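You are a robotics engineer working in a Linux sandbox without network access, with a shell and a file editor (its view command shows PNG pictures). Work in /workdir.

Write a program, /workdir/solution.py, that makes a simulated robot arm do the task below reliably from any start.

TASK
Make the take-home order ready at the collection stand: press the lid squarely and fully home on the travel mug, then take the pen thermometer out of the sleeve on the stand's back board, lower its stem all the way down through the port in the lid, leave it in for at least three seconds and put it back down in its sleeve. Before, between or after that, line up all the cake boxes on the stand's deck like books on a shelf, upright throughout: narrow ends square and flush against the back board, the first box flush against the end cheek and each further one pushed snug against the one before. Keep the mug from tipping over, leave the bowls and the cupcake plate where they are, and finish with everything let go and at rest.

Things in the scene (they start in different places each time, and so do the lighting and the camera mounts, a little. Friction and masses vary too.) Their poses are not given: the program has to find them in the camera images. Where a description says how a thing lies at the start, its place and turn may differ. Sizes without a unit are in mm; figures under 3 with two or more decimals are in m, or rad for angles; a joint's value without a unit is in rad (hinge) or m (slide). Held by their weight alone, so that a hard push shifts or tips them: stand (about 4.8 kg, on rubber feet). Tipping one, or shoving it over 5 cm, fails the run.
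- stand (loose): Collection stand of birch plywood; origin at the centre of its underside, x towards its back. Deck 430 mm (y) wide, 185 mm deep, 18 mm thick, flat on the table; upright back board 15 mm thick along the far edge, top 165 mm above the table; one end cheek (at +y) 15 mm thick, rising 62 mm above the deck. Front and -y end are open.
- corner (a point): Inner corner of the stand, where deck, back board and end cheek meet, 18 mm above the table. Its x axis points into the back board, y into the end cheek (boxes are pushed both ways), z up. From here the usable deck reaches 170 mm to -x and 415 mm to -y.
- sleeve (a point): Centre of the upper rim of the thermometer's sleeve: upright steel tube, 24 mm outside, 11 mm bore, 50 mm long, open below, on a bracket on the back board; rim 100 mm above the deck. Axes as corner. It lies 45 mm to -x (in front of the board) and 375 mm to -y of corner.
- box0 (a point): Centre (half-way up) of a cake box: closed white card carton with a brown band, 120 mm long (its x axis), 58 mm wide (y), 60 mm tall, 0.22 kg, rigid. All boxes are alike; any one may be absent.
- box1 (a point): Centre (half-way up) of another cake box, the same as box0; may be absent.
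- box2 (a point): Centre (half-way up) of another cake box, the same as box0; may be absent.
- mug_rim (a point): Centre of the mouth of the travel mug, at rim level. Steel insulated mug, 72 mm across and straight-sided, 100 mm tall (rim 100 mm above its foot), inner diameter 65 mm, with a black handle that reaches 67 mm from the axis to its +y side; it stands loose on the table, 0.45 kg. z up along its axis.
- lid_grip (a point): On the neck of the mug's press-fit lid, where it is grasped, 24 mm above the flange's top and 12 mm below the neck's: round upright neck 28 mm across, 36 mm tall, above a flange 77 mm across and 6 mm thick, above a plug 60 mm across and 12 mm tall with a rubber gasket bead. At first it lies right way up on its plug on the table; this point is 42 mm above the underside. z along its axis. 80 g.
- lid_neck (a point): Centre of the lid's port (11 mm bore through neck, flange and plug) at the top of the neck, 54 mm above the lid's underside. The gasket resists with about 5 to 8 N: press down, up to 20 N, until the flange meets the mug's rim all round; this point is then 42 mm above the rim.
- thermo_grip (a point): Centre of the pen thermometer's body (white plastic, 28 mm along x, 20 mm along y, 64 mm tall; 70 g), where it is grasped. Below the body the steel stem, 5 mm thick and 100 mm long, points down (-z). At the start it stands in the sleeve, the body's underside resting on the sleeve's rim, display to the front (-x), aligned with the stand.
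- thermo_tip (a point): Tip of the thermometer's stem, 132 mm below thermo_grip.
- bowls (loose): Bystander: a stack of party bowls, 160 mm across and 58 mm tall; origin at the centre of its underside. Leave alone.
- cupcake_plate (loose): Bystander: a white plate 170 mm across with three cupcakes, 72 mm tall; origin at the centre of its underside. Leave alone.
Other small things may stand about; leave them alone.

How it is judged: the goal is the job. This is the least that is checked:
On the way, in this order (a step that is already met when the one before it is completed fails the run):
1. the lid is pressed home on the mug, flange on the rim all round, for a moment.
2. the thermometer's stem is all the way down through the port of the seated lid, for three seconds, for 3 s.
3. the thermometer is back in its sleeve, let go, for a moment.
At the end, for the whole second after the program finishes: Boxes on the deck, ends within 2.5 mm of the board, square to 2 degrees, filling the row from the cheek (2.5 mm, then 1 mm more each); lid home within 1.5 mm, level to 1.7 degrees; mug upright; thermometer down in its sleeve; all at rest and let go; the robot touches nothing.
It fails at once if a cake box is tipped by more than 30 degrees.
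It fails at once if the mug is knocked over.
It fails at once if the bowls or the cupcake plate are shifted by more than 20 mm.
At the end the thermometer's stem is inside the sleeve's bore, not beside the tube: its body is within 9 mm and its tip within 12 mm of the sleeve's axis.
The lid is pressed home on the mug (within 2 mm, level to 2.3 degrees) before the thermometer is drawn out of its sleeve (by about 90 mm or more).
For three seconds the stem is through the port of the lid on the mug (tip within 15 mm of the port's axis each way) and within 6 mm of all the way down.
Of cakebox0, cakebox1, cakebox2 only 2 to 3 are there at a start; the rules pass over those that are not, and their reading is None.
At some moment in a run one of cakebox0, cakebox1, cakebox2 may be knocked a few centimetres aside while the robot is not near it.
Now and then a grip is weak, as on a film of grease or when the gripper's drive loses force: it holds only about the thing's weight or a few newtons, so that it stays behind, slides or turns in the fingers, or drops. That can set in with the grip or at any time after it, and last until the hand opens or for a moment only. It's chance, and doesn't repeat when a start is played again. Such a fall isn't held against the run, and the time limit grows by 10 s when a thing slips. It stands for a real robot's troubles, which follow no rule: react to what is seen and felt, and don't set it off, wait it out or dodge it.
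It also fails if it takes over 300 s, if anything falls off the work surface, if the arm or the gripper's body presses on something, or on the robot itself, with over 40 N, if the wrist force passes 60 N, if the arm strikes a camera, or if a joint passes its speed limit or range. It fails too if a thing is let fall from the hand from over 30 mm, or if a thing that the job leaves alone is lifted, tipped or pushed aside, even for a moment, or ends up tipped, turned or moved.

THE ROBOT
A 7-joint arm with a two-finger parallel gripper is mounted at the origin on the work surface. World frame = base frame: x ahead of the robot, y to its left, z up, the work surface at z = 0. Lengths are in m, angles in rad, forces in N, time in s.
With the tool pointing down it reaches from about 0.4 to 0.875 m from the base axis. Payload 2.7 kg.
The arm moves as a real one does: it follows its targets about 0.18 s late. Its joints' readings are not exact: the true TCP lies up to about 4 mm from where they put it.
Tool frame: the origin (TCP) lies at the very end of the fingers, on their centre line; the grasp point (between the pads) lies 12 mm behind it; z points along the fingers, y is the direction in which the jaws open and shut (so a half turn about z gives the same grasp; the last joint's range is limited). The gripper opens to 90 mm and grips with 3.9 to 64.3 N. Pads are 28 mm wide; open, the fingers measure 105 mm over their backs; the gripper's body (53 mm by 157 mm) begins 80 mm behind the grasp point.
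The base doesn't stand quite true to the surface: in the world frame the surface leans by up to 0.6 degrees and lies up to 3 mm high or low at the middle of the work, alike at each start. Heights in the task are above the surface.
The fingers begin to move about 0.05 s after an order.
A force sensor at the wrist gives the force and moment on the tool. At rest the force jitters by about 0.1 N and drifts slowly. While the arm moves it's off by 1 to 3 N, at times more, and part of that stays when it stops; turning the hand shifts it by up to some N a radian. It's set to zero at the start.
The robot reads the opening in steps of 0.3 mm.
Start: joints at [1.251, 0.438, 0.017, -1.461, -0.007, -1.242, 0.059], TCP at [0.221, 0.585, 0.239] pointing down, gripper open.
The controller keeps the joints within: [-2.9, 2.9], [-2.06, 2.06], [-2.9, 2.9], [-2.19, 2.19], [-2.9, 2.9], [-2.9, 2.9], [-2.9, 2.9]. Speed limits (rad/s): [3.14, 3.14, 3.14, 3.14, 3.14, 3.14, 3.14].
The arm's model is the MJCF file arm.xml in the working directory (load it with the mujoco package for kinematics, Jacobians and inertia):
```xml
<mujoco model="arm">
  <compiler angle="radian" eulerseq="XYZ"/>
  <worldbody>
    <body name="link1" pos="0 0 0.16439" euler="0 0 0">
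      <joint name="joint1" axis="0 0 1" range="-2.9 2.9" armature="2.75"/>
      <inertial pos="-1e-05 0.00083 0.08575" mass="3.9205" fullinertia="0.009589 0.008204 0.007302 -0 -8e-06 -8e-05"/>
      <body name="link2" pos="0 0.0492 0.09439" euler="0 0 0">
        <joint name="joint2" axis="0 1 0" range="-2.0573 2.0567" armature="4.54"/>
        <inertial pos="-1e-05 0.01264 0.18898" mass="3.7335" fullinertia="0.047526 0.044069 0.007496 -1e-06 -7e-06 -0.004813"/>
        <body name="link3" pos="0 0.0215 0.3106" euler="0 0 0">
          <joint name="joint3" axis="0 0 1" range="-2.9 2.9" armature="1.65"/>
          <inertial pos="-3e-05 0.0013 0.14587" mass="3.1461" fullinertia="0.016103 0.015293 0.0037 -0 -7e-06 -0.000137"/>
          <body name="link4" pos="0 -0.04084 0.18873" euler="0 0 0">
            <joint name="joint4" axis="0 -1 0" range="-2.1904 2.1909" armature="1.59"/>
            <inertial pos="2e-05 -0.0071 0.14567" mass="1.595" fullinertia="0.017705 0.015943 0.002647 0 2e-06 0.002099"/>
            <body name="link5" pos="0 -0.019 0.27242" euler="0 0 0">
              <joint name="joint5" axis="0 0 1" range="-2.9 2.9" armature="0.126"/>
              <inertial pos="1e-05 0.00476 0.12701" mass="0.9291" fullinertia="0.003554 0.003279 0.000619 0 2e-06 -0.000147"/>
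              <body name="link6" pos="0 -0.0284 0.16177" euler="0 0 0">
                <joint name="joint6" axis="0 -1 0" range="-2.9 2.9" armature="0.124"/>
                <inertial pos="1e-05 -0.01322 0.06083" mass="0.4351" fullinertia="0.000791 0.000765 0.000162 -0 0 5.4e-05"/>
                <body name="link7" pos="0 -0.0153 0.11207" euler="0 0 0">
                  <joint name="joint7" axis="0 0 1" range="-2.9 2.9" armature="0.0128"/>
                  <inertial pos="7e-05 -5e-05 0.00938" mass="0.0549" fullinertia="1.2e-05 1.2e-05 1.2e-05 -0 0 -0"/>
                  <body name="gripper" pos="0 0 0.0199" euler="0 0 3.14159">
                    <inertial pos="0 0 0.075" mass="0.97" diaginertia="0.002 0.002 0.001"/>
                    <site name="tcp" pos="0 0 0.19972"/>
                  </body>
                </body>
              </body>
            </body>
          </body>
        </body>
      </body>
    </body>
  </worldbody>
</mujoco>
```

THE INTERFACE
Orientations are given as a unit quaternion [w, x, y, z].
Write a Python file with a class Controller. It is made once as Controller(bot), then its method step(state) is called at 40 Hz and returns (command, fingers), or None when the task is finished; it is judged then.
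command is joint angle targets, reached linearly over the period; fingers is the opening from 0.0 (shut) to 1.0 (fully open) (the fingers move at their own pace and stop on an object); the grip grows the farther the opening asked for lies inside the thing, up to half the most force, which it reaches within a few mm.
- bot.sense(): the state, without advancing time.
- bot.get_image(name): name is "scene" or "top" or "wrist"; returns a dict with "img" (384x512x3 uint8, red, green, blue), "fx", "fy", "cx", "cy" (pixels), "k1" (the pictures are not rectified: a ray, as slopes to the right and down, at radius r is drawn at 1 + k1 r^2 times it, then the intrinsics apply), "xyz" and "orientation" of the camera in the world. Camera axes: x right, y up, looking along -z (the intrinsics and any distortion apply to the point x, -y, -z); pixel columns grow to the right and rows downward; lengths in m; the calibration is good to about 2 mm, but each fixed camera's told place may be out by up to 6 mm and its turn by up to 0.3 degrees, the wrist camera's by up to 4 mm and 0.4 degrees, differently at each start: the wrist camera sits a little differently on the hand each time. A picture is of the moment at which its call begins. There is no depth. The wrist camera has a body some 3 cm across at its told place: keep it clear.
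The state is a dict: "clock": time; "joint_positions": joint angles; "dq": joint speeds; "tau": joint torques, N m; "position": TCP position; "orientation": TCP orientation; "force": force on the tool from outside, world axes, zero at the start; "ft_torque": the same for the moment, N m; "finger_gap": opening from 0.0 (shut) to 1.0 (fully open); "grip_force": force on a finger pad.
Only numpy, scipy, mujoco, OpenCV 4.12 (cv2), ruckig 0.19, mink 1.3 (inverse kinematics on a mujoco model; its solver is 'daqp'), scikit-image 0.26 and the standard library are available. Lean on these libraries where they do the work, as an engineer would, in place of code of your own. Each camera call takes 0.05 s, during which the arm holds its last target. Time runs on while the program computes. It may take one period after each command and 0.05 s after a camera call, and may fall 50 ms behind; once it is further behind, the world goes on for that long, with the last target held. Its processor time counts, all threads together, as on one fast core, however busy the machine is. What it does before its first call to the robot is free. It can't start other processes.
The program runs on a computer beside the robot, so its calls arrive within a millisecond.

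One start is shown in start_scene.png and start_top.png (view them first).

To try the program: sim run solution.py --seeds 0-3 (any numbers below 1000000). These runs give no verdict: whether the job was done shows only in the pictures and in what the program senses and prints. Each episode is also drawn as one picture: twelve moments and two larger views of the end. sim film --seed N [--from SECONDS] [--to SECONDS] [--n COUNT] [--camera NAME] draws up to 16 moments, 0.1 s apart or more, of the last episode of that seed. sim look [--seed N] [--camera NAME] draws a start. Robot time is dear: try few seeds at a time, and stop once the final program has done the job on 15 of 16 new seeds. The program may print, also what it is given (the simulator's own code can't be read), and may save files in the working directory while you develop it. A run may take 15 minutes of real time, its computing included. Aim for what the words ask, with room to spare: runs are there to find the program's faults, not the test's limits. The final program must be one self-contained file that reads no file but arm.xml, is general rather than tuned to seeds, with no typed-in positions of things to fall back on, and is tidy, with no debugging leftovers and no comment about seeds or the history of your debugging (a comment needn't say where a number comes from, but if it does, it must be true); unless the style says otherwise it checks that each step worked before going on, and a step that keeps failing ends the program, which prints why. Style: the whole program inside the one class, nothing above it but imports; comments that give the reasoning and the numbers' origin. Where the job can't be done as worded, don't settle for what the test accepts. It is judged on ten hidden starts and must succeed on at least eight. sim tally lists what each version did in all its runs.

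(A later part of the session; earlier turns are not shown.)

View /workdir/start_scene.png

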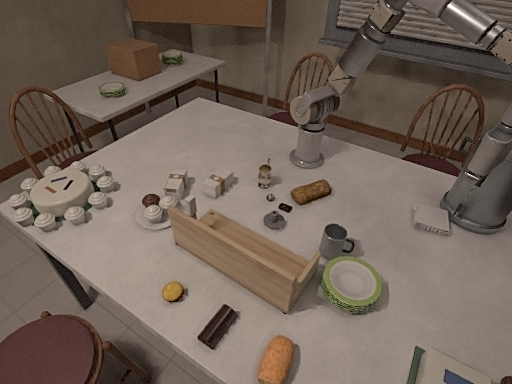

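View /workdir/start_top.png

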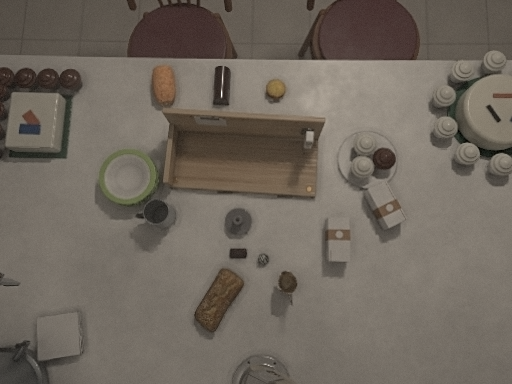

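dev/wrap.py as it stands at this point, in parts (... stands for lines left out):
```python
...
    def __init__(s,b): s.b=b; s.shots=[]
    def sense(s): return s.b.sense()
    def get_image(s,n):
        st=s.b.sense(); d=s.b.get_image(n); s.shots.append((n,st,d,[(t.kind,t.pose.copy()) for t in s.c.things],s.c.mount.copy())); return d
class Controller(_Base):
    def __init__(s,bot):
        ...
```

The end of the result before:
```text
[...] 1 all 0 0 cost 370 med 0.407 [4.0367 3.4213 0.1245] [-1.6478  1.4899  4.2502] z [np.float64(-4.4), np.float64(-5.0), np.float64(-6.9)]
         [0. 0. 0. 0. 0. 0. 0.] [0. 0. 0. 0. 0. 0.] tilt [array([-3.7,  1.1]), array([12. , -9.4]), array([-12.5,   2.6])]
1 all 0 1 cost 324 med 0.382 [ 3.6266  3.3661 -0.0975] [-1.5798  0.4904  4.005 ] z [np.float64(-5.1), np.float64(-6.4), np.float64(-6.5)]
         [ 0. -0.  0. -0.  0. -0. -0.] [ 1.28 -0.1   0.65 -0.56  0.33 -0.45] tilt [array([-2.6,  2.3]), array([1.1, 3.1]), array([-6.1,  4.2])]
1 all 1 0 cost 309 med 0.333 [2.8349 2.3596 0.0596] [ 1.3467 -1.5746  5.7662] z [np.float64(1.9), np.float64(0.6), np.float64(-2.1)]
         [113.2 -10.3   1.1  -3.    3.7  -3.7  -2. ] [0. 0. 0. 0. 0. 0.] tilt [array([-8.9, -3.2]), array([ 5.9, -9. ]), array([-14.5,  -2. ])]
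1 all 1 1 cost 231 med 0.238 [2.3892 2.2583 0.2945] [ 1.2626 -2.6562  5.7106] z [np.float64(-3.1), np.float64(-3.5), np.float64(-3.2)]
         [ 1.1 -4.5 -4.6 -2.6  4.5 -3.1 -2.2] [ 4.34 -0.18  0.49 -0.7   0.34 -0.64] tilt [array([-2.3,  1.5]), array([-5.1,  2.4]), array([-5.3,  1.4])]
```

```bash
cd /workdir; cat > solution.py <<'E'
from types import SimpleNamespace

import cv2
import mink
import mujoco
import numpy as np
import ruckig
from scipy.optimize import least_squares
from scipy.spatial.transform import Rotation
from skimage.feature import peak_local_max


class Controller:
    """Seats the lid, dips the thermometer ("pen") and shelves the cake boxes.

    The fixed cameras say roughly where things are. Their edges are then fitted in wrist pictures,
    which also calibrates that camera and the joints. Every contact is ended by force, not by
    position. The job is a generator that yields once a control period; a step that finds something
    wrong raises RuntimeError and is tried again from a fresh look.
    Lengths are in m, and poses are 4x4 matrices.
    """

    PERIOD = .025
    STROKE = .090
    DOWN = np.diag([1., -1., -1., 1.])

    # Shapes from the task's figures: ("box", low corner, high corner) or ("can", radius, bottom, top).
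    # The stand's frame is on the table under its inner corner, the pen's at its grip point, the
    # sleeve's at its rim and the others' at the centre of the underside.
    SOLIDS = {
        # In the pictures the wood begins about 3 mm up, on the rubber feet.
        "stand": [("box", (-.170, -.415, .003), (.015, .015, .018)),
                  ("box", (0, -.415, .003), (.015, .015, .165)),
                  ("box", (-.170, 0, .003), (.015, .015, .080))],
        "sleeve": [("can", .012, -.050, 0)],
        "box": [("box", (-.060, -.029, 0), (.060, .029, .060))],
        # Mug and flange fit their pictures best with radii 0.4 mm under the task's.
        "mug": [("can", .0356, 0, .100)],
        "lid": [("can", .030, 0, .012), ("can", .0381, .012, .018), ("can", .014, .018, .054)],
        # The pen's body has rounded edges, which take about 0.5 mm off its outline.
        "pen": [("box", (-.0135, -.0095, -.0315), (.0135, .0095, .0315)), ("can", .0025, -.132, -.0315)],
        # Only a mask for the wrist pictures, so drawn a little large; y = 0 is the pad's face.
        "finger": [("box", (-.0155, -.001, -.050), (.0155, .011, .0015)),
                   ("box", (-.0155, .001, -.092), (.0155, .014, -.035))],
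    }
    DECK = .018
    SLEEVE = (-.045, -.375, .118)
    SEAT = .088  # lid's underside above the mug's foot when home: 100 mm rim less 12 mm plug
    PORT = .054  # top of the neck above the lid's underside
    WIDTH = {"lid": .028, "pen": .020, "box": .058}
    # The print on a box's top, measured in rectified wrist pictures.
    BAND_X, BAND_HALF, DOT_RADIUS, STRIPE_Y = .011, .014, .010, .025
    GREY, WARM, LINE = range(3)  # kinds of edge: step in brightness, step in colour, thin dark line
    CELL = .0025  # of the search maps; about one pixel of the top camera
    TRAVEL = .22  # fingertips clear the tallest thing in reach, the pen in the mug (206 mm)

    def __init__(self, bot):
        cv2.setNumThreads(1)
        self.bot = bot
        self.shapes = {kind: self._build_shape(solids) for kind, solids in self.SOLIDS.items()}
        self.model = mujoco.MjModel.from_xml_path("arm.xml")
        self.data = mujoco.MjData(self.model)
        self.arm = mink.Configuration(self.model)
        self.reach_task = mink.FrameTask("tcp", "site", position_cost=1., orientation_cost=.3)
        # The spare freedom keeps the elbow in the arm's upright plane (joints 3 and 5 at zero).
        self.posture_task = mink.PostureTask(self.model, cost=[0, 0, .003, 0, .003, 0, 0])
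        self.posture_task.set_target(np.zeros(7))
        self.limits = [mink.ConfigurationLimit(self.model, min_distance_from_limits=.02),
                       mink.VelocityLimit(self.model, {f"joint{n}": 2.4 for n in range(1, 8)})]
        self.mount, self.offsets = np.eye(4), np.zeros(7)  # corrections to wrist camera and joint readings
        self.up = np.array([0, 0, 1.])  # the table's normal
        self.things = []  # those that can hide one another
        self.held = self.hold = None  # thing in the fingers, and its pose in the tool's frame
        self.opening = self.STROKE
        self.job = self._job()

    def step(self, state):
        self.state = state
        try:
            next(self.job)
        except StopIteration:
            return None
        return self.arm.q - self.offsets, self.opening / self.STROKE

    # ------------------------------------------------------------------ the job

    def _job(self):
        self.arm.update(self.state["joint_positions"])
        self.goal = self.park = self._tool()
        try:
            yield from self._attempt("surveying the table", self._survey, self._go_park, 2)
            yield from self._attempt("seating the lid", self._seat_lid, self._refind_lid)
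            yield from self._attempt("dipping the thermometer", self._dip_pen, self._refind_pen)
            yield from self._attempt("returning the thermometer", self._return_pen, self._refind_pen)
            # Boxes last, so that nothing has time to disturb the row after its final check.
            yield from self._attempt("shelving the boxes", self._shelve_boxes, self._refind_boxes, 6)
            print("Done.")
        except RuntimeError as error:
            print(f"Stopped: {error}.")
        yield from self._wait(.5)

    def _attempt(self, name, action, recover, tries=4):
        for count in range(1, tries + 1):
            try:
                if count > 1:
                    yield from recover()
                yield from action()
                return
            except RuntimeError as error:
                print(f"{self.state['clock']:.1f} s, {name}, try {count}: {error}")
                reason = error
        raise RuntimeError(f"{name} failed {tries} times, the last time because {reason}")

    @staticmethod
    def _require(condition, complaint):
        if not condition:
            raise RuntimeError(complaint)

    def _survey(self):
        top, scene = self._shot("top"), self._shot("scene")
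        self.stand = self._find_stand(top)
        self.loose = self._find_boxes(top, self._grid())
        self.box_count = len(self.loose)
        self._require(self.box_count in (2, 3), f"{self.box_count} boxes are in view")
        self.things = [self.stand]
        shots = []
        self.mug = yield from self._confirm(self._find_mugs(top, scene), .100, shots)
        shots.append((yield from self._look(self._at(self.mug, z=.100), self._bearing(self.mug) - 1., .11)))
        yaw = self._yaw(self.stand.pose)
        shots.append((yield from self._look(self._at(self.stand, -.10, -.08), yaw, .27)))
        shots.append((yield from self._look(self._at(self.stand, -.08, -.33), yaw, .25)))
        self.lid = yield from self._confirm(self._find_lids(top, scene), self.PORT, shots)
        # Turning and tilting the hand about one spot is what tells the errors of the camera's
        # mount and of the joints from the error in that spot's place.
        for turn, pitch, roll in ((-1.5, 0, -.3), (0, .35, 0), (1.5, 0, .3)):
            shots.append((yield from self._look(self._at(self.lid, z=self.PORT), self._bearing(self.lid) + turn,
                                                .13, pitch, roll)))
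        self.things += [self.mug, self.lid]
        upright = (.008, .008, .003, 0, 0, 0)
        self._fit(self.things, shots, [(.008, .008, .003, .01, .01, .02), upright, upright],
                  (20, 12, 6, 3, 2), calibrate=True)
        self.arm.update(self.state["joint_positions"] + self.offsets)
        self.goal = self._tool()
        for thing in self.things:
            self._require(thing.support > .5, f"the {thing.kind} does not fit its pictures")
        self.up = self.stand.pose[:3, 2]
        for thing in (self.mug, self.lid):
            thing.pose = self._upright(self._at(thing))
        self.sleeve = self._thing("sleeve", self.stand.pose @ self._frame(self.SLEEVE))
        self.pen = self._thing("pen", self.sleeve.pose @ self._frame((0, 0, .032)))
        self.holder = self.sleeve  # what the pen's stem is in, if anything

    def _confirm(self, candidates, height, shots):
        """The first candidate that bears a close look; the picture is added to shots."""
        for thing in candidates:
            shot = yield from self._look(self._at(thing, z=height), self._bearing(thing), .13)
            self._fit([thing], [shot], [(.01, .01, .005, 0, 0, 0)], (24, 12, 6, 3, 2))
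            if thing.support > .6:
                shots.append(shot)
                return thing
        raise RuntimeError(f"the {candidates[0].kind} is not to be seen")

    def _go_park(self):
        """Back to the start, where the arm hides nothing from the fixed cameras."""
        yield from self._rise(self.TRAVEL)
        # By way of the stand's front: the straight line could pass too near the arm's base.
        if self.goal[1, 3] < 0:
            yield from self._move(self._hand(self._at(self.stand, -.15, -.15, self.TRAVEL), 0), rest=0)
        yield from self._move(self.park)

    # ------------------------------------------------------------------ lid

    def _seat_lid(self):
        if not self._lid_entered():
            yield from self._carry_lid()
        # Shut fingertips on the neck leave the lid free to level itself, which a grip does not.
        yaw = self._yaw(self.goal)
        yield from self._rise(self._at(self.lid, z=self.PORT + .015)[2], rest=.2)
        self.opening = 0
        yield from self._move(self._hand(self._at(self.lid, z=self.PORT + .015), yaw), rest=.3)
        yield from self._move(self._hand(self._at(self.lid, z=self.PORT + .005), yaw))
        self._require((yield from self._press(.022)), "the fingertips did not meet the lid")
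        touched = self._within(self.mug, self._tool()[:3, 3])[2] - self.SEAT - self.PORT
        yield from self._rise(self.goal[2, 3] + .03)
        self.opening = self.STROKE
        yield from self._measure_lid()
        proud = self._within(self.mug, self._at(self.lid))[2] - self.SEAT
        print("DBG lid touched", touched, "proud", proud, "tilt", np.degrees(self._tilt(self.lid.pose)), self.lid.support)
        # A lid that rests on its gasket stands 6 mm proud (the length of the force plateau).
        self._require(max(touched, proud) < .003 and self._tilt(self.lid.pose) < np.radians(2.5),
                      "the lid is not home")
        self.lid.pose = self._upright(self._at(self.lid, z=self.PORT) - self.PORT * self.up)

    def _lid_entered(self):
        x, y, z = self._within(self.mug, self._at(self.lid))
        return np.hypot(x, y) < .006 and .080 < z < .098

    def _press(self, depth):
        # 13 N is well over the gasket's 8 N, and at 6 mm/s the force overshoots by under 3 N.
        return (yield from self._feel(-depth * self.up, .006, 13))

    def _carry_lid(self):
        lid = self.lid
        yaw = (self._bearing(lid) + self._bearing(self.mug)) / 2
        self.opening = .050
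        shot = yield from self._look(self._at(lid, z=self.PORT), yaw, .04, ahead=0)
        self._fit([lid], [shot], [(.003, .003, 0, 0, 0, 0)], (8, 4, 2))
        self._require(lid.support > .5, "the lid is not where it was")
        lid.pose = lid.pose @ self._frame(turn=(0, 0, yaw - self._yaw(lid.pose)))
        # The task's grasp point is 42 mm up, and the fingertips are 12 mm below it.
        yield from self._grasp(lid, self._hand(self._at(lid, z=.029), yaw), .030)
        yield from self._rise(self._at(self.mug, z=.150)[2], rest=.4)
        self._check_hold()
        for clearance in (.020, .005):
            yield from self._move(self._aim(self._at(self.mug, z=.100 + clearance), yaw))
            if clearance > .01:
                self._check_hold()
        # 17 mm to go; in a weak grip the fingers first slide 11 mm down the neck to the flange.
        pressed = yield from self._press(.032)
        yield from self._release(.050)
        self._require(pressed, "the lid met no resistance")
        self._require(self._within(self.mug, self._at(lid))[2] < .097, "the lid caught on the rim")
        lid.pose = self._upright(self._at(self.mug, z=self.SEAT))

    def _measure_lid(self):
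        """Height and tilt need two views."""
        shots = []
        for turn in (.8, -.8):
            shots.append((yield from self._look(self._at(self.lid, z=self.PORT), self._bearing(self.lid) + turn, .07)))
        self._fit([self.lid], shots, [(.004, .004, .006, .1, .1, 0)])
        self._require(self.lid.support > .55, "the lid does not fit its pictures")

    def _refind_lid(self):
        yield from self._put_back()
        yield from self._rise(self.TRAVEL)
        self.opening = self.STROKE
        self.things.remove(self.lid)
        try:
            # It is on the mug, or has come down near where it was last.
            spot = self._at(self.lid)[:2]
            shot = yield from self._look((*spot, .05), self._bearing(self.lid), .17)
            grid = self._grid(spot, (.15, .15))
            tries = [self._thing("lid", self._upright((*grid[cell], floor)))
                     for floor in (self._at(self.mug)[2], self._at(self.mug, z=.096)[2])
                     for cell in self._peaks(self._ring_score(shot, grid, .0381, floor + .018), grid, 3)]
            for lid in tries:
                self._fit([lid], [shot], [(.005, .005, .005, .1, .1, 0)], (16, 8, 4, 2))
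            found = max(tries, key=lambda lid: lid.support)
            if found.support < .6:
                yield from self._go_park()
                found = yield from self._confirm(self._find_lids(self._shot("top"), self._shot("scene")), self.PORT, [])
            self.lid = found
        finally:
            self.things.append(self.lid)
        yield from self._measure_lid()
        self._require(self._tilt(self.lid.pose) < .45, "the lid has fallen over")
        if not self._lid_entered():
            shot = yield from self._look(self._at(self.mug, z=.100), self._bearing(self.mug), .12)
            self._fit([self.mug], [shot], [(.005, .005, 0, 0, 0, 0)])

    # ------------------------------------------------------------------ thermometer

    def _dip_pen(self):
        yield from self._move_pen(self.lid)
        # Longer than the 3 s asked for. Should the grip fail now, the pen just stays where it is.
        held, self.held = self.held, None
        yield from self._wait(3.6)
        self.held = held

    def _return_pen(self):
        yield from self._move_pen(self.sleeve)
        if self.held:
            yield from self._release(.045)
        yield from self._see_pen()

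    def _mouth(self, holder, above=0.):
        return self._at(holder, z=above + (self.PORT if holder is self.lid else 0))

    def _move_pen(self, target):
        """Bring the pen from wherever it is until its body rests on the target, lid or sleeve."""
        if self.holder is target and not self.held:
            return
        yaw = self._yaw(self.stand.pose)
        if not self.held:
            yield from self._see_pen()
            # As deep as the body allows (fingertips 14 mm above its underside): room to slide.
            yield from self._grasp(self.pen, self._hand(self._at(self.pen, z=-.018), self._yaw(self.pen.pose)), .055)
        # Out until the tip is 25 mm above the higher of the two mouths, the lid's.
        yield from self._rise(self._mouth(self.lid, .025)[2] + self.hold[2, 3] + .132, .15, .3)
        self.holder = None
        # Stop 55 mm to one side, where the stem shows against a plain ground and the mouth is in
        # the same picture, so that what is left of the camera's error cancels.
        side = self.stand.pose[:3, 1] * (-.055 if target is self.lid else .055)
        level = (self._mouth(self.lid, .025) - self._mouth(target)) @ self.up
        yield from self._move(self._aim(self._mouth(target, level + .132) + side, yaw))
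        shot = self._check_hold()
        self._fit([target], [shot], [(.003, .003, 0, 0, 0, 0)], (6, 3, 2))
        print("DBG target", target.kind, target.support)
        self._require(target.support > .5, f"the {target.kind} does not fit its picture")
        yield from self._move(self._aim(self._mouth(target, .020 + .132), yaw), rest=.1)
        yield from self._move(self._aim(self._mouth(target, .006 + .132), yaw))
        self._require(not (yield from self._feel(-.016 * self.up, .012, 2.5)), "the stem missed the bore")
        self.holder = target
        # 90 mm are left; slowly for the last few.
        rests = (yield from self._feel(-.083 * self.up, .04, 5)) or (yield from self._feel(-.013 * self.up, .008, 2.5))
        short = (self._tool() @ self.hold)[:3, 3] @ self.up - self._mouth(target, .032) @ self.up
        print("DBG pen rests", rests, short)
        self._require(short < .025, "the stem jammed in the bore")
        if not rests or short > .004:
            # It has moved in the fingers. Let go, and its own weight takes it all the way down.
            yield from self._release(.045)
            yield from self._see_pen()

    def _see_pen(self):
        """Check that the pen stands all the way down in its holder, and measure its place and turn."""
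        yield from self._rise(self.TRAVEL)
        self.opening = .045
        yaw = self._yaw(self.stand.pose)
        shot = yield from self._look(self._mouth(self.holder, .064), yaw, .04, ahead=.015)
        tries = [self._thing("pen", self._upright(self._mouth(self.holder, .032), yaw + turn)) for turn in (0, -.4, .4)]
        for pen in tries:
            self._fit([pen], [shot], [(.002, .002, 0, 0, 0, .15)], (8, 4, 2))
        best = max(tries, key=lambda pen: pen.support)
        print("DBG see pen", [round(p.support, 2) for p in tries], self._within(self.holder, self._at(best)), self._yaw(best.pose) - yaw)
        self._require(best.support > .4, f"the thermometer is not in the {self.holder.kind}")
        self.pen = best

    def _refind_pen(self):
        self._require(self.held or self.holder, "the thermometer has fallen")
        yield from self._wait(.1)

    # ------------------------------------------------------------------ boxes

    def _shelve_boxes(self):
        if not self.held:
            self.row = []
            if len(self.loose) < self.box_count:
                yield from self._tidy_row()
        while len(self.row) < self.box_count:
            self._require(self.loose, "a box is missing")
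            yield from self._fetch_box()
            yield from self._place_box()
            yield from self._tidy_row()

    def _corners(self, box):
        """A box's lower corners in the stand's frame."""
        return self._within(self.stand, self._apply(box.pose, [(x, y, 0) for x in (-.06, .06) for y in (-.029, .029)]))

    def _skew(self, box):
        return self._wrap(self._yaw(box.pose) - self._yaw(self.stand.pose), np.pi)

    def _in_row(self, box):
        """On the deck and near enough to the row that pushing will bring it into line."""
        x, y, _ = self._within(self.stand, self._at(box))
        return -.135 < x < 0 and -.26 < y < 0 and abs(self._skew(box)) < .5

    def _fetch_box(self):
        def room(box):
            """Distance from its finger places to the nearest other box's long axis."""
            fingers = self._apply(box.pose, [(0, -.037, 0), (0, .037, 0)])
            return min([np.linalg.norm(finger - self._at(other, x)) for other in self.loose if other is not box
                        for finger in fingers for x in (-.035, 0, .035)] + [.06])

        # One with room for the fingers; of those the nearest, which clears the way for the others.
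        box = max(self.loose, key=lambda box: (room(box), -np.linalg.norm(self._at(box) - self._at(self.stand))))
        self.loose = [other for other in self.loose if other is not box]
        yaw = self._yaw(self.stand.pose) + self._skew(box)
        yield from self._rise(self.TRAVEL)
        self.opening = .072  # 7 mm clear of each side
        # Look afresh: it may have been knocked aside.
        shot = yield from self._look(self._at(box, z=.060), yaw, .16, ahead=.04)
        seen = [other for other in self._see_boxes(shot, self._at(box), .13) if not self._in_row(other)]
        self._require(seen, "the box is not where it was")
        box = min(seen, key=lambda other: np.linalg.norm(self._at(other) - self._at(box)))
        yaw = self._yaw(self.stand.pose) + self._skew(box)
        yield from self._move(self._hand(self._at(box, z=.085), yaw))
        self._fit([box], [self._shot("wrist")], [(.003, .003, 0, 0, 0, .03)], (8, 4, 2))
        self._require(box.support > .5, "the box has moved")
        # Over the centre of mass, so that it hangs level even in a weak grip, and with the
        # fingertips higher than the deck or the plate's rim beside it.
        yield from self._grasp(box, self._hand(self._at(box, z=.026), self._yaw(self.stand.pose) + self._skew(box)), .040)
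        # Its underside clears the cupcakes (72 mm) and the cheek (80 mm).
        yield from self._rise(self._at(self.stand, z=.090 + .026)[2], rest=.4)
        self._check_hold()

    def _place_box(self):
        yaw = self._yaw(self.stand.pose)

        def hand(x, y, z):
            """Tool pose that puts the box's centre at x, y and its lowest corner at z, on the stand."""
            pose = self._hand((0, 0, 0), yaw)
            carried = self._thing("box", pose @ self.hold)
            lowest = self._corners(carried)[:, 2].min()
            place = self._within(self.stand, self._at(carried))
            return self._frame(self.stand.pose[:3, :3] @ ((x, y, z) - np.array([*place[:2], lowest]))) @ pose

        # 160 mm before the board the box, turning through a 67 mm radius, passes the pen.
        x, y, _ = self._within(self.stand, self._tool()[:3, 3])
        if x > -.160 and y < -.3:
            yield from self._move(self._shifted(self.stand.pose[:3, 0] * (-.160 - x)), rest=.1)
        # Beside the row, leaving 14 mm for the finger (9 mm thick at the box's top) to open.
        y = -.058 * len(self.row) - .029 - .014
        yield from self._move(hand(-.160, y, .090))
        shot = self._check_hold()
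        row = [box for box in self._see_boxes(shot, self._at(self.stand, -.07, -.09), .13) if self._in_row(box)]
        y = min([y] + [self._corners(box)[:, 1].min() - .029 - .014 for box in row])
        print("DBG row before placing", len(row), y)
        # Down first and then forwards, under the card clip on the board, to 6 mm short of it.
        yield from self._move(hand(-.130, y, .085), rest=.3)
        self._require(not (yield from self._feel(-.057 * self.up, .04, 6)), "something is in the box's way")
        yield from self._move(hand(-.066, y, self.DECK + .006), .15, .3)
        yield from self._feel(-.012 * self.up, .012, 3)
        yield from self._release(.064)

    def _tidy_row(self):
        """Look at the row and push it home, until it is seen to be so."""
        yaw = self._yaw(self.stand.pose)
        for passes in range(4):
            yield from self._rise(.13)
            self.opening = self.STROKE
            shot = yield from self._look(self._at(self.stand, -.08, -.10, .078), yaw, .15, ahead=.03)
            seen = self._see_boxes(shot, self._at(self.stand, -.08, -.12), .17)
            self.row = sorted(filter(self._in_row, seen), key=lambda box: -self._corners(box)[:, 1].mean())
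            self._require(len(self.row) + len(self.loose) == self.box_count, "the row is not as it was left")
            # Stand and boxes are measured in one picture, in case the stand has crept.
            self._fit([self.stand], [shot], [(.001, .001, 0, 0, 0, .001)], (4, 2))
            corners = [self._corners(box) for box in self.row]
            end_gaps = [-.120 - c[:, 0].min() for c in corners]
            side_gaps = [-.058 * (k + 1) - c[:, 1].min() for k, c in enumerate(corners)]
            skews = [abs(self._skew(box)) for box in self.row]
            print("DBG row", np.array(end_gaps) * 1e3, np.array(side_gaps) * 1e3, np.degrees(skews), [round(b.support, 2) for b in self.row])
            # The task allows 2.5 mm and 2 degrees; the rest is kept for the error of measuring.
            if max(end_gaps + side_gaps, default=0) < .0017 and max(skews, default=0) < np.radians(1):
                return
            self._require(passes < 3, "the row will not close up")
            self.opening = 0
            # Sideways first: the cheek or the neighbour squares the box. The fingers lean so that
            # their tip leads, 12 mm above the deck, too low to tip it.
            x = min(corners[-1][:, 0].mean(), -.060)
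            yield from self._push((x, corners[-1][:, 1].min() - .016), 1, side_gaps[-1], .08)
            for k, c in enumerate(corners):
                if end_gaps[k] > .001:
                    yield from self._push((c[:, 0].min() - .023, -.058 * (k + .5)), 0, end_gaps[k], 0)

    def _push(self, start, axis, gap, roll):
        """Lower the shut fingers at start, about 9 mm clear of a box, and push along an axis of the stand."""
        yaw, way = self._yaw(self.stand.pose), self.stand.pose[:3, axis]
        yield from self._move(self._hand(self._at(self.stand, *start, .095), yaw, roll=roll), rest=.1)
        yield from self._move(self._hand(self._at(self.stand, *start, .083), yaw, roll=roll), rest=.3)
        self._require(not (yield from self._feel(-.053 * self.up, .04, 6)), "the fingers came down on something")
        # 8 N: more than the friction of three boxes (6.5 N of weight), far less than the stand's (47 N).
        self._require((yield from self._feel((gap + .025) * way, .014, 8)), "the box met nothing")
        yield from self._wait(.15)
        yield from self._move(self._shifted(-.006 * way), rest=.15)
        yield from self._rise(self._at(self.stand, z=.095)[2])

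    def _see_boxes(self, shot, centre, half):
        """The boxes that a wrist picture shows around a point, measured."""
        eye = self._camera(shot)[:3, 3]
        boxes = []
        for rough in self._find_boxes(shot, self._grid(centre[:2], (half, half)), .009):
            # It stands on the deck or on the table: slide it along the line of sight to that height.
            x, y, _ = self._within(self.stand, self._at(rough))
            floor = self.DECK if -.170 < x < 0 and -.415 < y < 0 else 0
            dot = self._at(rough, self.BAND_X, 0, .060)
            eye_height, dot_height = self._within(self.stand, [eye, dot])[:, 2]
            dot = eye + (dot - eye) * (eye_height - floor - .060) / (eye_height - dot_height)
            # The band is off centre; only the stripe tells which way round the box lies.
            tries = [self._thing("box", self._upright(dot, self._yaw(rough.pose) + turn)
                                 @ self._frame((-self.BAND_X, 0, -.060))) for turn in (0, np.pi)]
            for box in tries:
                self._fit([box], [shot], [(.004, .004, 0, 0, 0, .1)], (10, 5, 3, 2))
            print("DBG box", [round(b.support, 2) for b in tries], self._within(self.stand, self._at(tries[0])))
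            if max(box.support for box in tries) < .75:  # perhaps propped up on an edge
                for box in tries:
                    self._fit([box], [shot], [(.004, .004, .005, .1, .1, .05)], (6, 3, 2))
            boxes.append(max(tries, key=lambda box: box.support))
        return [box for box in boxes if box.support > .5]

    def _refind_boxes(self):
        yield from self._put_back()
        yield from self._go_park()
        boxes = self._find_boxes(self._shot("top"), self._grid(), .009)
        self._require(len(boxes) == self.box_count, "a box is out of sight or has fallen over")
        self.loose = [box for box in boxes if not self._in_row(box)]
        yield from self._move(self._hand(self._at(self.stand, -.15, -.15, self.TRAVEL), 0), rest=0)

    # ------------------------------------------------------------------ holding

    def _grasp(self, thing, pose, approach):
        yield from self._move(self._frame(approach * self.up) @ pose, rest=.3)
        self._require(not (yield from self._feel(-approach * self.up, .04, 6)),
                      f"the fingers came down on something beside the {thing.kind}")
        yield from self._fingers(0)
        self.held, self.hold, self.picked = thing, np.linalg.inv(self._tool()) @ thing.pose, self.goal
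        # The pads have centred it.
        self.hold[1, 3] = 0
        gap = self.STROKE * self.state["finger_gap"]
        # A sound grip reads 32 N, half the gripper's most.
        if abs(gap - self.WIDTH[thing.kind]) > .003 or self.state["grip_force"] < 16:
            force = self.state["grip_force"]
            yield from self._release(self.WIDTH[thing.kind] + .014)
            raise RuntimeError(f"the grip on the {thing.kind} is poor ({gap * 1000:.0f} mm, {force:.0f} N)")

    def _release(self, opening):
        self.held.pose = self._tool() @ self.hold
        self.held = None
        yield from self._fingers(opening)

    def _check_hold(self):
        """Measure how the held thing sits, for it may have slid down or turned about the pads."""
        shot, thing = self._shot("wrist"), self.held
        tool = self._tool()
        as_gripped = self._thing(thing.kind, tool @ self.hold)
        moved = [self._thing(thing.kind, tool @ self._frame((0, 0, slide)) @ self.hold) for slide in (0, .008, .016, .024)]
        thing.pose = self._frame((0, 0, -1))  # out of the way, so as not to hide its stand-ins
        self._fit([as_gripped], [shot], [(.001, .001, 0, 0, 0, .01 * (thing.kind == "box"))], (4, 2))
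        for other in moved:
            self._fit([other], [shot], [(.003 * (thing.kind != "pen"), .001, .005, .01, .1, .01 * (thing.kind == "box"))],
                      (10, 5, 3, 2))
        best = max(moved, key=lambda other: other.support)
        print("DBG hold", thing.kind, [(round(o.support, 2), (np.linalg.inv(tool @ self.hold) @ o.pose)[:3, 3] * 1e3, round(np.degrees(self._tilt(o.pose)), 1)) for o in (as_gripped, best)], self.state["grip_force"])
        if best.support < as_gripped.support + .12:
            best = as_gripped
        thing.pose = best.pose
        self._require(best.support > .45, f"the {thing.kind} has shifted in the fingers")
        self.hold = np.linalg.inv(tool) @ best.pose
        return shot

    def _aim(self, place, yaw):
        """Tool pose that holds the lid or pen upright with its origin at place."""
        pose = self._hand((0, 0, 0), yaw)
        righting = Rotation.align_vectors([self.up], [(pose @ self.hold)[:3, 2]])[0]
        pose = self._frame(turn=righting.as_rotvec()) @ pose
        return self._frame(place - (pose @ self.hold)[:3, 3]) @ pose

    def _put_back(self):
        """Set a held lid or box down where it was picked up, the one place known to be free."""
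        if self.held:
            yield from self._rise(self.picked[2, 3] + .10)
            yield from self._move(self._frame((0, 0, self.goal[2, 3] - self.picked[2, 3])) @ self.picked)
            yield from self._move(self._frame(.04 * self.up) @ self.picked)
            yield from self._feel(-.042 * self.up, .02, 4)
            yield from self._release(self.WIDTH[self.held.kind] + .014)

    # ------------------------------------------------------------------ moving

    def _forward(self, joints):
        self.data.qpos[:] = joints
        mujoco.mj_kinematics(self.model, self.data)
        pose = np.eye(4)
        pose[:3, :3], pose[:3, 3] = self.data.site("tcp").xmat.reshape(3, 3), self.data.site("tcp").xpos
        return pose

    def _tool(self):
        return self._forward(self.state["joint_positions"] + self.offsets)

    def _hand(self, place, yaw, pitch=0., roll=0.):
        """Tool pose pointing down at the table, with the camera's side towards yaw."""
        return self._upright(place, yaw) @ self._frame(turn=Rotation.from_euler("YX", (pitch, roll)).as_rotvec()) @ self.DOWN

    def _shifted(self, shift):
        return self._frame(shift) @ self.goal

    def _command(self, pose):
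        """One control period towards a tool pose."""
        self.goal = pose
        self.reach_task.set_target(mink.SE3.from_matrix(pose))
        for _ in range(3):
            speed = mink.solve_ik(self.arm, [self.reach_task, self.posture_task], self.PERIOD / 3, "daqp",
                                  damping=1e-5, limits=self.limits)
            self.arm.integrate_inplace(speed, self.PERIOD / 3)
        yield
        if self.held and self.STROKE * self.state["finger_gap"] < self.WIDTH[self.held.kind] - .005:
            lost, self.held = self.held, None
            lost.pose = self._tool() @ self.hold
            raise RuntimeError(f"the {lost.kind} slipped out of the fingers")

    def _wait(self, seconds):
        for _ in range(round(seconds / self.PERIOD)):
            yield from self._command(self.goal)

    def _path(self, pose, speed):
        """Smooth straight path from the last commanded pose, one pose a period."""
        def coordinates(frame):
            # Yaw is counted from the arm's own bearing, so joint 7 never takes the way through its stop.
            yaw, pitch, roll = Rotation.from_matrix((frame @ self.DOWN)[:3, :3]).as_euler("ZYX")
            bearing = np.arctan2(frame[1, 3], frame[0, 3])
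            return [*frame[:3, 3], bearing + self._wrap(yaw - bearing), pitch, roll]

        plan, path = ruckig.InputParameter(6), ruckig.Trajectory(6)
        plan.current_position, plan.target_position = coordinates(self.goal), coordinates(pose)
        plan.max_velocity = [speed] * 3 + [1.6, .8, .8]
        plan.max_acceleration = [1.] * 3 + [4., 2., 2.]
        plan.max_jerk = [8.] * 3 + [30., 15., 15.]
        plan.synchronization = ruckig.Synchronization.Phase
        ruckig.Ruckig(6).calculate(plan, path)
        for time in np.arange(0, path.duration, self.PERIOD) + self.PERIOD:
            at = path.at_time(min(time, path.duration))[0]
            yield self._frame(at[:3], Rotation.from_euler("ZYX", at[3:]).as_rotvec()) @ self.DOWN

    def _move(self, pose, speed=.4, rest=.4):
        """The arm is 0.18 s late; after the usual rest it is within about half a millimetre."""
        for waypoint in self._path(pose, speed):
            yield from self._command(waypoint)
        yield from self._wait(rest)

    def _rise(self, height, speed=.3, rest=.1):
        if self.goal[2, 3] < height:
            yield from self._move(self._shifted((height - self.goal[2, 3]) * self.up), speed, rest)

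    def _feel(self, shift, speed, limit):
        """Move by shift until the resistance passes limit; returns whether it did."""
        # The sensor's zero wanders with every move, so take it anew.
        readings = []
        for _ in range(4):
            yield from self._command(self.goal)
            readings.append(self.state["force"])
        zero, way, end = np.mean(readings, axis=0), shift / np.linalg.norm(shift), self._shifted(shift)
        before = 0.
        for waypoint in [*self._path(end, speed)] + [end] * 12:
            yield from self._command(waypoint)
            resistance = (zero - self.state["force"]) @ way
            if min(before, resistance) > limit:
                # The target runs ahead of the arm: take that lead back, or the force goes on rising.
                lead = (self.goal - self._tool())[:3, 3] @ way
                yield from self._command(self._shifted(-lead * way))
                return True
            before = resistance
        return False

    def _fingers(self, opening):
        """Order an opening and wait until the fingers stand still."""
        self.opening = opening
        gaps = []
        while len(gaps) < 8 or (np.ptp(gaps[-4:]) > .005 and len(gaps) < 100):
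            yield from self._command(self.goal)
            gaps.append(self.state["finger_gap"])

    def _look(self, point, yaw, height, pitch=0., roll=0., ahead=.025):
        """Wrist picture of a point, with the fingertips height above it and it ahead of them."""
        pose = self._hand(point, yaw, pitch, roll) @ self._frame((-ahead, 0, -height))
        if pose[2, 3] < self.goal[2, 3] - .03 and np.linalg.norm((pose - self.goal)[:2, 3]) > .1:
            yield from self._move(self._frame((0, 0, self.goal[2, 3] - pose[2, 3])) @ pose, rest=0)
        yield from self._move(pose)
        return self._shot("wrist")

    # ------------------------------------------------------------------ geometry

    @staticmethod
    def _frame(place=(0, 0, 0), turn=(0, 0, 0)):
        frame = np.eye(4)
        frame[:3, :3], frame[:3, 3] = cv2.Rodrigues(np.array(turn, float))[0], place
        return frame

    def _upright(self, place, yaw=0.):
        return self._frame(place, np.cross((0, 0, 1), self.up)) @ self._frame(turn=(0, 0, yaw))

    @staticmethod
    def _apply(frame, points):
        return np.asarray(points) @ frame[:3, :3].T + frame[:3, 3]

    def _at(self, thing, x=0., y=0., z=0.):
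        return self._apply(thing.pose, (x, y, z))

    def _within(self, thing, points):
        return self._apply(np.linalg.inv(thing.pose), points)

    @staticmethod
    def _yaw(frame):
        return np.arctan2(frame[1, 0], frame[0, 0])

    def _tilt(self, frame):
        return np.arccos(min(1, frame[:3, 2] @ self.up))

    @staticmethod
    def _bearing(thing):
        return np.arctan2(thing.pose[1, 3], thing.pose[0, 3])

    @staticmethod
    def _wrap(angle, period=2 * np.pi):
        return (angle + period / 2) % period - period / 2

    @staticmethod
    def _thing(kind, pose):
        return SimpleNamespace(kind=kind, pose=pose, support=0.)

    @staticmethod
    def _build_shape(solids):
        spec = mujoco.MjSpec()
        for form, *dims in solids:
            if form == "box":
                low, high = np.array(dims)
                spec.worldbody.add_geom(type=mujoco.mjtGeom.mjGEOM_BOX, pos=(low + high) / 2, size=(high - low) / 2)
            else:
                radius, bottom, top = dims
                spec.worldbody.add_geom(type=mujoco.mjtGeom.mjGEOM_CYLINDER, pos=(0, 0, (bottom + top) / 2),
                                        size=(radius, (top - bottom) / 2, 0))
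        model = spec.compile()
        data = mujoco.MjData(model)
        mujoco.mj_forward(model, data)
        return model, data

    def _depth(self, thing, eye, points):
        """Where the rays from eye to points first meet a thing: 1 at the point, inf if they miss."""
        start = self._within(thing, eye)
        rays = self._within(thing, points) - start
        length = np.linalg.norm(rays, axis=1)
        distance, geom = np.zeros(len(rays)), np.zeros(len(rays), np.int32)
        mujoco.mj_multiRay(*self.shapes[thing.kind], start, (rays / length[:, None]).ravel(), None, True, -1,
                           geom, distance, None, len(rays), 10.)
        return np.where(geom < 0, np.inf, distance / length)

    # ------------------------------------------------------------------ pictures

    def _shot(self, name):
        state, raw = self.bot.sense(), self.bot.get_image(name)
        rgb = raw["img"].astype(np.float32)
        red, blue = cv2.blur(rgb[..., 0], (7, 7)) + 1, cv2.blur(rgb[..., 2], (7, 7)) + 1
        # The table is the commonest neutral surface, so the low quartile of red/blue is white.
        # "Warm" is then near zero on all that is white, grey or shaded, and high on wood and band.
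        warm = rgb[..., 0] - np.float32(np.percentile(red / blue, 25)) * rgb[..., 2]
        told = self._frame(raw["xyz"], Rotation.from_quat(raw["orientation"], scalar_first=True).as_rotvec())
        joints = state["joint_positions"]
        return SimpleNamespace(
            wrist=name == "wrist", told=told, on_hand=np.linalg.inv(self._forward(joints)) @ told, joints=joints,
            gap=self.STROKE * state["finger_gap"], grey=rgb.mean(axis=2), warm=warm,
            focal=np.array([raw["fx"], raw["fy"]]), centre=np.array([raw["cx"], raw["cy"]]), k1=raw["k1"])

    def _camera(self, shot):
        return self._forward(shot.joints + self.offsets) @ shot.on_hand @ self.mount if shot.wrist else shot.told

    def _project(self, shot, points):
        camera = self._camera(shot)
        local = (points - camera[:3, 3]) @ camera[:3, :3]
        slope = local[..., :2] * (1, -1) / np.maximum(-local[..., 2:], 1e-3)
        # Far outside the picture the lens formula would fold rays back into it.
        radius2 = np.minimum((slope ** 2).sum(axis=-1, keepdims=True), 1.4)
        return shot.centre + shot.focal * slope * (1 + shot.k1 * radius2)

    @staticmethod
    def _sample(image, pixels):
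        return cv2.remap(image, pixels.astype(np.float32), None, cv2.INTER_LINEAR, borderMode=cv2.BORDER_REPLICATE)

    # ------------------------------------------------------------------ searching

    def _grid(self, centre=(.45, 0), half=(.45, .75)):
        """Places to search; by default all that is before the arm."""
        return np.stack(np.meshgrid(*(np.arange(c - h, c + h, self.CELL) for c, h in zip(centre, half)),
                                    indexing="ij"), axis=-1)

    @staticmethod
    def _in_reach(grid):
        radius = np.linalg.norm(grid, axis=-1)
        return (radius > .325) & (radius < .875)

    def _plan_view(self, shot, image, grid, height):
        """A picture as a map of the level plane at a height."""
        return self._sample(image, self._project(shot, np.dstack([grid, np.full(grid.shape[:2], height)])))

    def _peaks(self, score, grid, count):
        cells = peak_local_max(score * self._in_reach(grid), min_distance=14, num_peaks=count)
        return [tuple(cell) for cell in cells]

    def _find_stand(self, top):
        """The stand is the largest patch of wood colour."""
        grid = self._grid()
        wood = (self._plan_view(top, top.warm / (top.grey + 10), grid, self.DECK) > .13) & self._in_reach(grid)
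        wood = cv2.morphologyEx(wood.astype(np.uint8), cv2.MORPH_OPEN, np.ones((25, 25)))
        count, labels, stats, _ = cv2.connectedComponentsWithStats(wood)
        self._require(count > 1, "the stand is not to be seen")
        centre = grid[labels == 1 + stats[1:, cv2.CC_STAT_AREA].argmax()].mean(axis=0)
        # The patch includes the board's face, which moves its centre to about 55 mm before the board.
        tries = [self._thing("stand", self._upright((*centre, 0), yaw) @ self._frame((.055, .200, 0)))
                 for yaw in np.radians(np.arange(-30, 31, 10))]
        for stand in tries:
            self._fit([stand], [top], [(.03, .03, 0, 0, 0, .2)], (14, 8, 4, 2))
        return max(tries, key=lambda stand: stand.support)

    def _ring_score(self, shot, grid, radius, height):
        """Map of how much of a level circle, darker inside than out, shows around each place."""
        view = np.log(cv2.GaussianBlur(self._plan_view(shot, shot.grey, grid, height), None, .8) + 5)
        slope = np.stack([cv2.Sobel(view, cv2.CV_32F, 0, 1), cv2.Sobel(view, cv2.CV_32F, 1, 0)])
        slope /= np.linalg.norm(slope, axis=0) + .25  # so that a clear edge counts as much as a glaring one
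        offset = np.mgrid[-20:21, -20:21] * self.CELL
        distance = np.linalg.norm(offset, axis=0) + 1e-9
        weight = np.exp(-((distance - radius) / self.CELL) ** 2)
        return sum(cv2.filter2D(s, -1, k) for s, k in zip(slope, offset / distance * weight / weight.sum()))

    def _find_rings(self, kind, top, scene, radius, height, bonus=0.):
        """Likeliest places of a round thing, best first. Only a circle at the right height lines up
        in both cameras, give or take the 5 mm or so by which they disagree."""
        grid = self._grid()
        score = (self._ring_score(top, grid, radius, height) + bonus
                 + cv2.dilate(self._ring_score(scene, grid, radius, height), np.ones((5, 5))))
        return [self._thing(kind, self._upright((*grid[cell], 0))) for cell in self._peaks(score, grid, 4)]

    def _find_mugs(self, top, scene):
        return self._find_rings("mug", top, scene, .0325, .100)

    def _find_lids(self, top, scene):
        # Round cakes score too, but they are coloured and have no port.
        grid = self._grid()
        colour = cv2.blur(self._plan_view(top, abs(top.warm) / (top.grey + 10), grid, .018), (21, 21))
        return self._find_rings("lid", top, scene, .0385, .016,
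                                .5 * self._ring_score(top, grid, .0055, self.PORT) - 3 * colour)

    def _find_boxes(self, shot, grid, floor=0.):
        """Places where the band with its dot shows on white card, at the height of a box's top."""
        view = self._plan_view(shot, np.clip(shot.warm / (shot.grey + 10), 0, .4), grid, floor + .060)
        offset = np.mgrid[-18:19, -18:19] * self.CELL
        yaws = np.radians(np.arange(0, 180, 10))
        scores = []
        for yaw in yaws:
            x, y = np.tensordot(self._frame(turn=(0, 0, -yaw))[:2, :2], offset, 1)
            band = (abs(x) < self.BAND_HALF) & (np.hypot(x, y) > self.DOT_RADIUS)
            face = (abs(x) < .036) & (abs(y) < .027)
            pattern = cv2.GaussianBlur(band.astype(np.float32), None, 1.2)
            pattern = (pattern - pattern[face].mean()) * face
            mean, square = (cv2.filter2D(v, -1, face / face.sum()) for v in (view, view ** 2))
            # Normalised correlation, damped where there is hardly any colour.
            scores.append(cv2.filter2D(view, -1, pattern / np.sqrt((pattern ** 2).sum() * face.sum()))
                          / np.sqrt(np.maximum(square - mean ** 2, 0) + .03 ** 2))
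        score, turn = np.max(scores, axis=0), np.argmax(scores, axis=0)
        # In top pictures boxes scored 0.89 and more, other things 0.79 and less.
        return [self._thing("box", self._upright((*grid[cell], floor), yaws[turn[cell]]) @ self._frame((-self.BAND_X, 0, 0)))
                for cell in self._peaks(score, grid, 5) if score[cell] > .84]

    # ------------------------------------------------------------------ edge fitting

    def _edges(self, kind, eye):
        """Edge samples of a shape seen from eye (both in its own frame), one per row: point,
        direction along, direction across, kind of edge, sign of the step across (0: either),
        and whether it only counts where it is part of the outline."""
        rows = []

        def add(point, along, across, *traits):
            rows.append(np.column_stack([np.broadcast_to(part, point.shape) for part in (point, along, across, traits)]))

        def line(start, end, across, step, *traits):
            start, end = np.array(start, float), np.array(end, float)
            length = np.linalg.norm(end - start)
            share = np.linspace(0, 1, int(length / step) + 2)[1:-1, None]
            add(start + share * (end - start), (end - start) / length, across, *traits)

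        def ring(centre, radius, count, lean, *traits):
            angle = np.linspace(0, 2 * np.pi, count, endpoint=False)
            out = np.column_stack([np.cos(angle), np.sin(angle), 0 * angle])
            add(centre + radius * out, np.cross((0, 0, 1), out), out + (0, 0, lean), *traits)

        def cuboid(low, high, steps, *traits):
            middle, half = np.add(low, high) / 2, np.subtract(high, low) / 2
            for axis, step in zip(np.eye(3), steps):
                for a, b in ((1, 1), (1, -1), (-1, 1), (-1, -1)):
                    out = a * np.roll(axis, 1) + b * np.roll(axis, 2)
                    line(middle + half * (out - axis), middle + half * (out + axis), out, step, *traits)

        def flanks(radius, bottom, top, *traits):
            for turn in (1, -1):
                angle = np.arctan2(eye[1], eye[0]) + turn * np.arccos(min(1, radius / np.hypot(*eye[:2])))
                out = np.array([np.cos(angle), np.sin(angle), 0])
                line(radius * out + (0, 0, bottom), radius * out + (0, 0, top), out, .004, *traits)

        # Dark bores fit their pictures best with radii 0.2 mm over the task's.
        if kind == "stand":
            # Wood grain hides the inner edges; the outline against the table is what is reliable.
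            for _, low, high in self.SOLIDS[kind]:
                cuboid(low, high, (.008,) * 3, self.WARM, -1, True)
        elif kind == "box":
            # White card on a white table has hardly an outline, so the print carries the fit.
            ring((self.BAND_X, 0, .060), self.DOT_RADIUS, 20, 0, self.WARM, 1, False)
            for side in (1, -1):
                x = self.BAND_X + side * self.BAND_HALF
                line((x, -.028, .060), (x, .023, .060), (side, 0, 0), .003, self.WARM, -1, False)
                line((x + side * .002, self.STRIPE_Y, .060), (side * .057, self.STRIPE_Y, .060), (0, 1, 0), .002,
                     self.LINE, 1, False)
        elif kind == "mug":
            ring((0, 0, .100), .0327, 72, 0, self.GREY, 1, False)
            flanks(.0356, .020, .095, self.GREY, 0, True)
        elif kind == "lid":
            ring((0, 0, self.PORT), .0057, 24, 0, self.GREY, 1, False)
            ring((0, 0, .018), .0381, 48, 1, self.GREY, 0, True)
            ring((0, 0, .012), .0381, 48, -1, self.GREY, 0, True)
        elif kind == "sleeve":
            ring((0, 0, 0), .0057, 24, 0, self.GREY, 1, False)
            ring((0, 0, 0), .012, 24, 0, self.WARM, 1, False)
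        elif kind == "pen":
            cuboid(*self.SOLIDS[kind][0][1:], (.002, .001, .004), self.GREY, 0, True)
            flanks(.0025, -.128, -.034, self.GREY, 0, True)
            # The rounded tip: an arc across the line of sight. It and the body's ends are all
            # that shows a slide along the stem, so they are sampled densely.
            sight = (0, 0, -.1295) - eye
            across = np.cross(sight, (0, 0, 1))
            onward = np.cross(sight, across)
            across, onward = across / np.linalg.norm(across), onward / np.linalg.norm(onward)
            angle = np.linspace(-.6, .6, 10)[:, None]
            out = np.cos(angle) * onward + np.sin(angle) * across
            add((0, 0, -.1295) + .0025 * out, np.cross(sight, out) / np.linalg.norm(sight), out, self.GREY, 0, False)
        return np.vstack(rows)

    def _hidden(self, thing, shot, eye, points):
        """Which points lie behind the fingers or another known thing."""
        blockers = [other for other in self.things + [self.held] if other and other is not thing]
        if shot.wrist:
            tool = self._forward(shot.joints + self.offsets)
            blockers += [self._thing("finger", tool @ self._frame(turn=(0, 0, turn)) @ self._frame((0, shot.gap / 2, 0)))
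                         for turn in (0, np.pi)]
        hidden = np.zeros(len(points), bool)
        for other in blockers:
            hidden |= self._depth(other, eye, points) < .99
        return hidden

    def _match(self, thing, shot, reach):
        """Search the picture up to reach pixels across each visible edge sample of a thing.
        Returns how many are visible and, for those found, the sample's point on the thing, the
        direction searched, the pixel found and its distance from where it was expected."""
        eye = self._camera(shot)[:3, 3]
        edges = self._edges(thing.kind, self._within(thing, eye))
        point, beside, beyond = (self._apply(thing.pose, edges[:, :3] + .0005 * step)
                                 for step in (0, edges[:, 3:6], edges[:, 6:9]))
        pixel = self._project(shot, point)
        along = self._project(shot, beside) - pixel
        along /= np.linalg.norm(along, axis=1, keepdims=True) + 1e-12
        normal = along[:, ::-1] * (1, -1)
        normal *= np.sign(((self._project(shot, beyond) - pixel) * normal).sum(axis=1, keepdims=True))
        seen = np.where(edges[:, 11] > 0, np.isinf(self._depth(thing, eye, beyond)), self._depth(thing, eye, point) > .98)
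        # The gripper's body fills the wrist picture from about row 335 down.
        seen &= np.all((pixel > 4) & (pixel < (507, 328 if shot.wrist else 379)), axis=1)
        seen &= ~self._hidden(thing, shot, eye, point)
        edges, pixel, along, normal = edges[seen], pixel[seen], along[seen], normal[seen]
        if not len(edges):
            return SimpleNamespace(visible=0, local=edges[:, :3], normal=normal, pixel=pixel, shift=np.zeros(0))

        # Profiles in half-pixel steps, averaged over 3 pixels along the edge against the noise.
        offsets = np.arange(-reach - 2, reach + 2.1, .5)
        profile = pixel[:, None] + offsets[None, :, None] * normal[:, None]
        grey, warm = (np.mean([self._sample(image, profile + k * along[:, None]) for k in (-1, 0, 1)], axis=0)
                      for image in (shot.grey, shot.warm))
        responses = np.stack([grey[:, 6:-2] - grey[:, 2:-6], warm[:, 7:-1] - warm[:, 1:-7],
                              np.minimum(grey[:, 8:], grey[:, :-8]) - grey[:, 4:-4]])
        response = responses[edges[:, 9].astype(int), np.arange(len(edges))]
        response = np.where(edges[:, 10:11] == 0, abs(response), response * edges[:, 10:11])
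        # Of the local peaks take the strongest, with some preference for the nearest.
        offsets, left, middle, right = offsets[5:-5], response[:, :-2], response[:, 1:-1], response[:, 2:]
        merit = np.where((middle >= left) & (middle > right), middle, 0) * np.exp(-(offsets / reach) ** 2)
        best = merit.argmax(axis=1)
        left, middle, right, merit = (part[np.arange(len(best)), best] for part in (left, middle, right, merit))
        found = merit > 4  # grey levels; anything weaker may be noise
        shift = offsets[best] + .25 * (right - left) / np.maximum(2 * middle - left - right, 1e-6)
        return SimpleNamespace(visible=len(edges), local=edges[found, :3], normal=normal[found],
                               pixel=(pixel + shift[:, None] * normal)[found], shift=shift[found])

    def _fit(self, things, shots, spreads, reaches=(12, 6, 3, 2), calibrate=False):
        """Move things until their edges lie on those in the shots, searching ever fewer pixels.

        A spread is how far off a pose may be, as three shifts and three turns in its own frame;
        0 fixes that freedom. Sets each thing's support: the share of its visible edge samples
        found within a pixel of the fit. With calibrate the wrist camera's mount and joints 2 to 6
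        are fitted too (an error in joint 1 only turns the world, and one in joint 7 the mount).
        """
        starts, mount, offsets = [thing.pose for thing in things], self.mount, self.offsets
        # The task's 4 mm and 0.4 degrees for the mount; 3 mrad at a joint is 1 to 2 mm at the TCP.
        rig = np.array([(.003, .003, .003, .005, .005, .005), (0, .003, .003, .003, .003, .003)])
        spread = np.vstack([*spreads, rig * calibrate])
        free = spread > 0

        def place(x):
            change = np.zeros_like(spread)
            change[free] = x * spread[free]
            for thing, start, row in zip(things, starts, change):
                thing.pose = start @ self._frame(row[:3], row[3:])
            self.mount = mount @ self._frame(change[-2, :3], change[-2, 3:])
            self.offsets = offsets + np.append(change[-1], 0)

        def misses(x, matches, scale):
            place(x)
            miss = np.concatenate([((self._project(shot, self._apply(thing.pose, m.local)) - m.pixel) * m.normal).sum(axis=1)
                                   for thing, shot, m in matches if len(m.local)] + [[]])
            # Cauchy loss on the edges only, so that false edges lose their say but the spreads do not.
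            return np.concatenate([np.sign(miss) * scale * np.sqrt(np.log1p((miss / scale) ** 2)), x])

        x = np.zeros(free.sum())
        for reach in reaches:
            matches = [(thing, shot, self._match(thing, shot, reach)) for thing in things for shot in shots]
            x = least_squares(misses, x, args=(matches, reach / 4), method="lm", xtol=1e-3, ftol=1e-3).x
            place(x)
        for thing in things:
            matches = [self._match(thing, shot, 2) for shot in shots]
            # Fewer than 30 samples in view prove little.
            thing.support = sum((abs(m.shift) < 1).sum() for m in matches) / max(30, sum(m.visible for m in matches))
E
python - <<'E'
s=open('/workdir/solution.py').read()
s=s.replace('''        self.up = self.stand.pose[:3, 2]
''','''        self.up = self.stand.pose[:3, 2]
        print("DBG survey", self.mount[:3, 3] * 1e3, self.offsets * 1e3, self.up, [(t.kind, t.pose[:3, 3], round(t.support, 2)) for t in self.things], self._within(self.stand, [self._at(self.mug), self._at(self.lid)])[:, 2])
''')
s=s.replace("        self.things.remove(self.lid)\n","        self.things = [self.stand, self.mug]\n")
open('/workdir/solution.py','w').write(s)
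E
sed -i 's/for t in s.c.things\],s.c.mount.copy())/for t in s.c.things+[getattr(s.c,k,None) for k in ("pen","sleeve","held")] if t],s.c.mount.copy(),s.c.offsets.copy(),s.c.hold,s.c.up)/; s/s.goal\[:3,3\],st\[.position.\]/s.goal[:3,3],s._tool()[:3,3]/' dev/wrap.py
cat > go.sh <<'E'
cd /workdir; python dev/wrap.py solution.py; sim run dev/w.py --seeds $1
E
time sh go.sh 0-1
```

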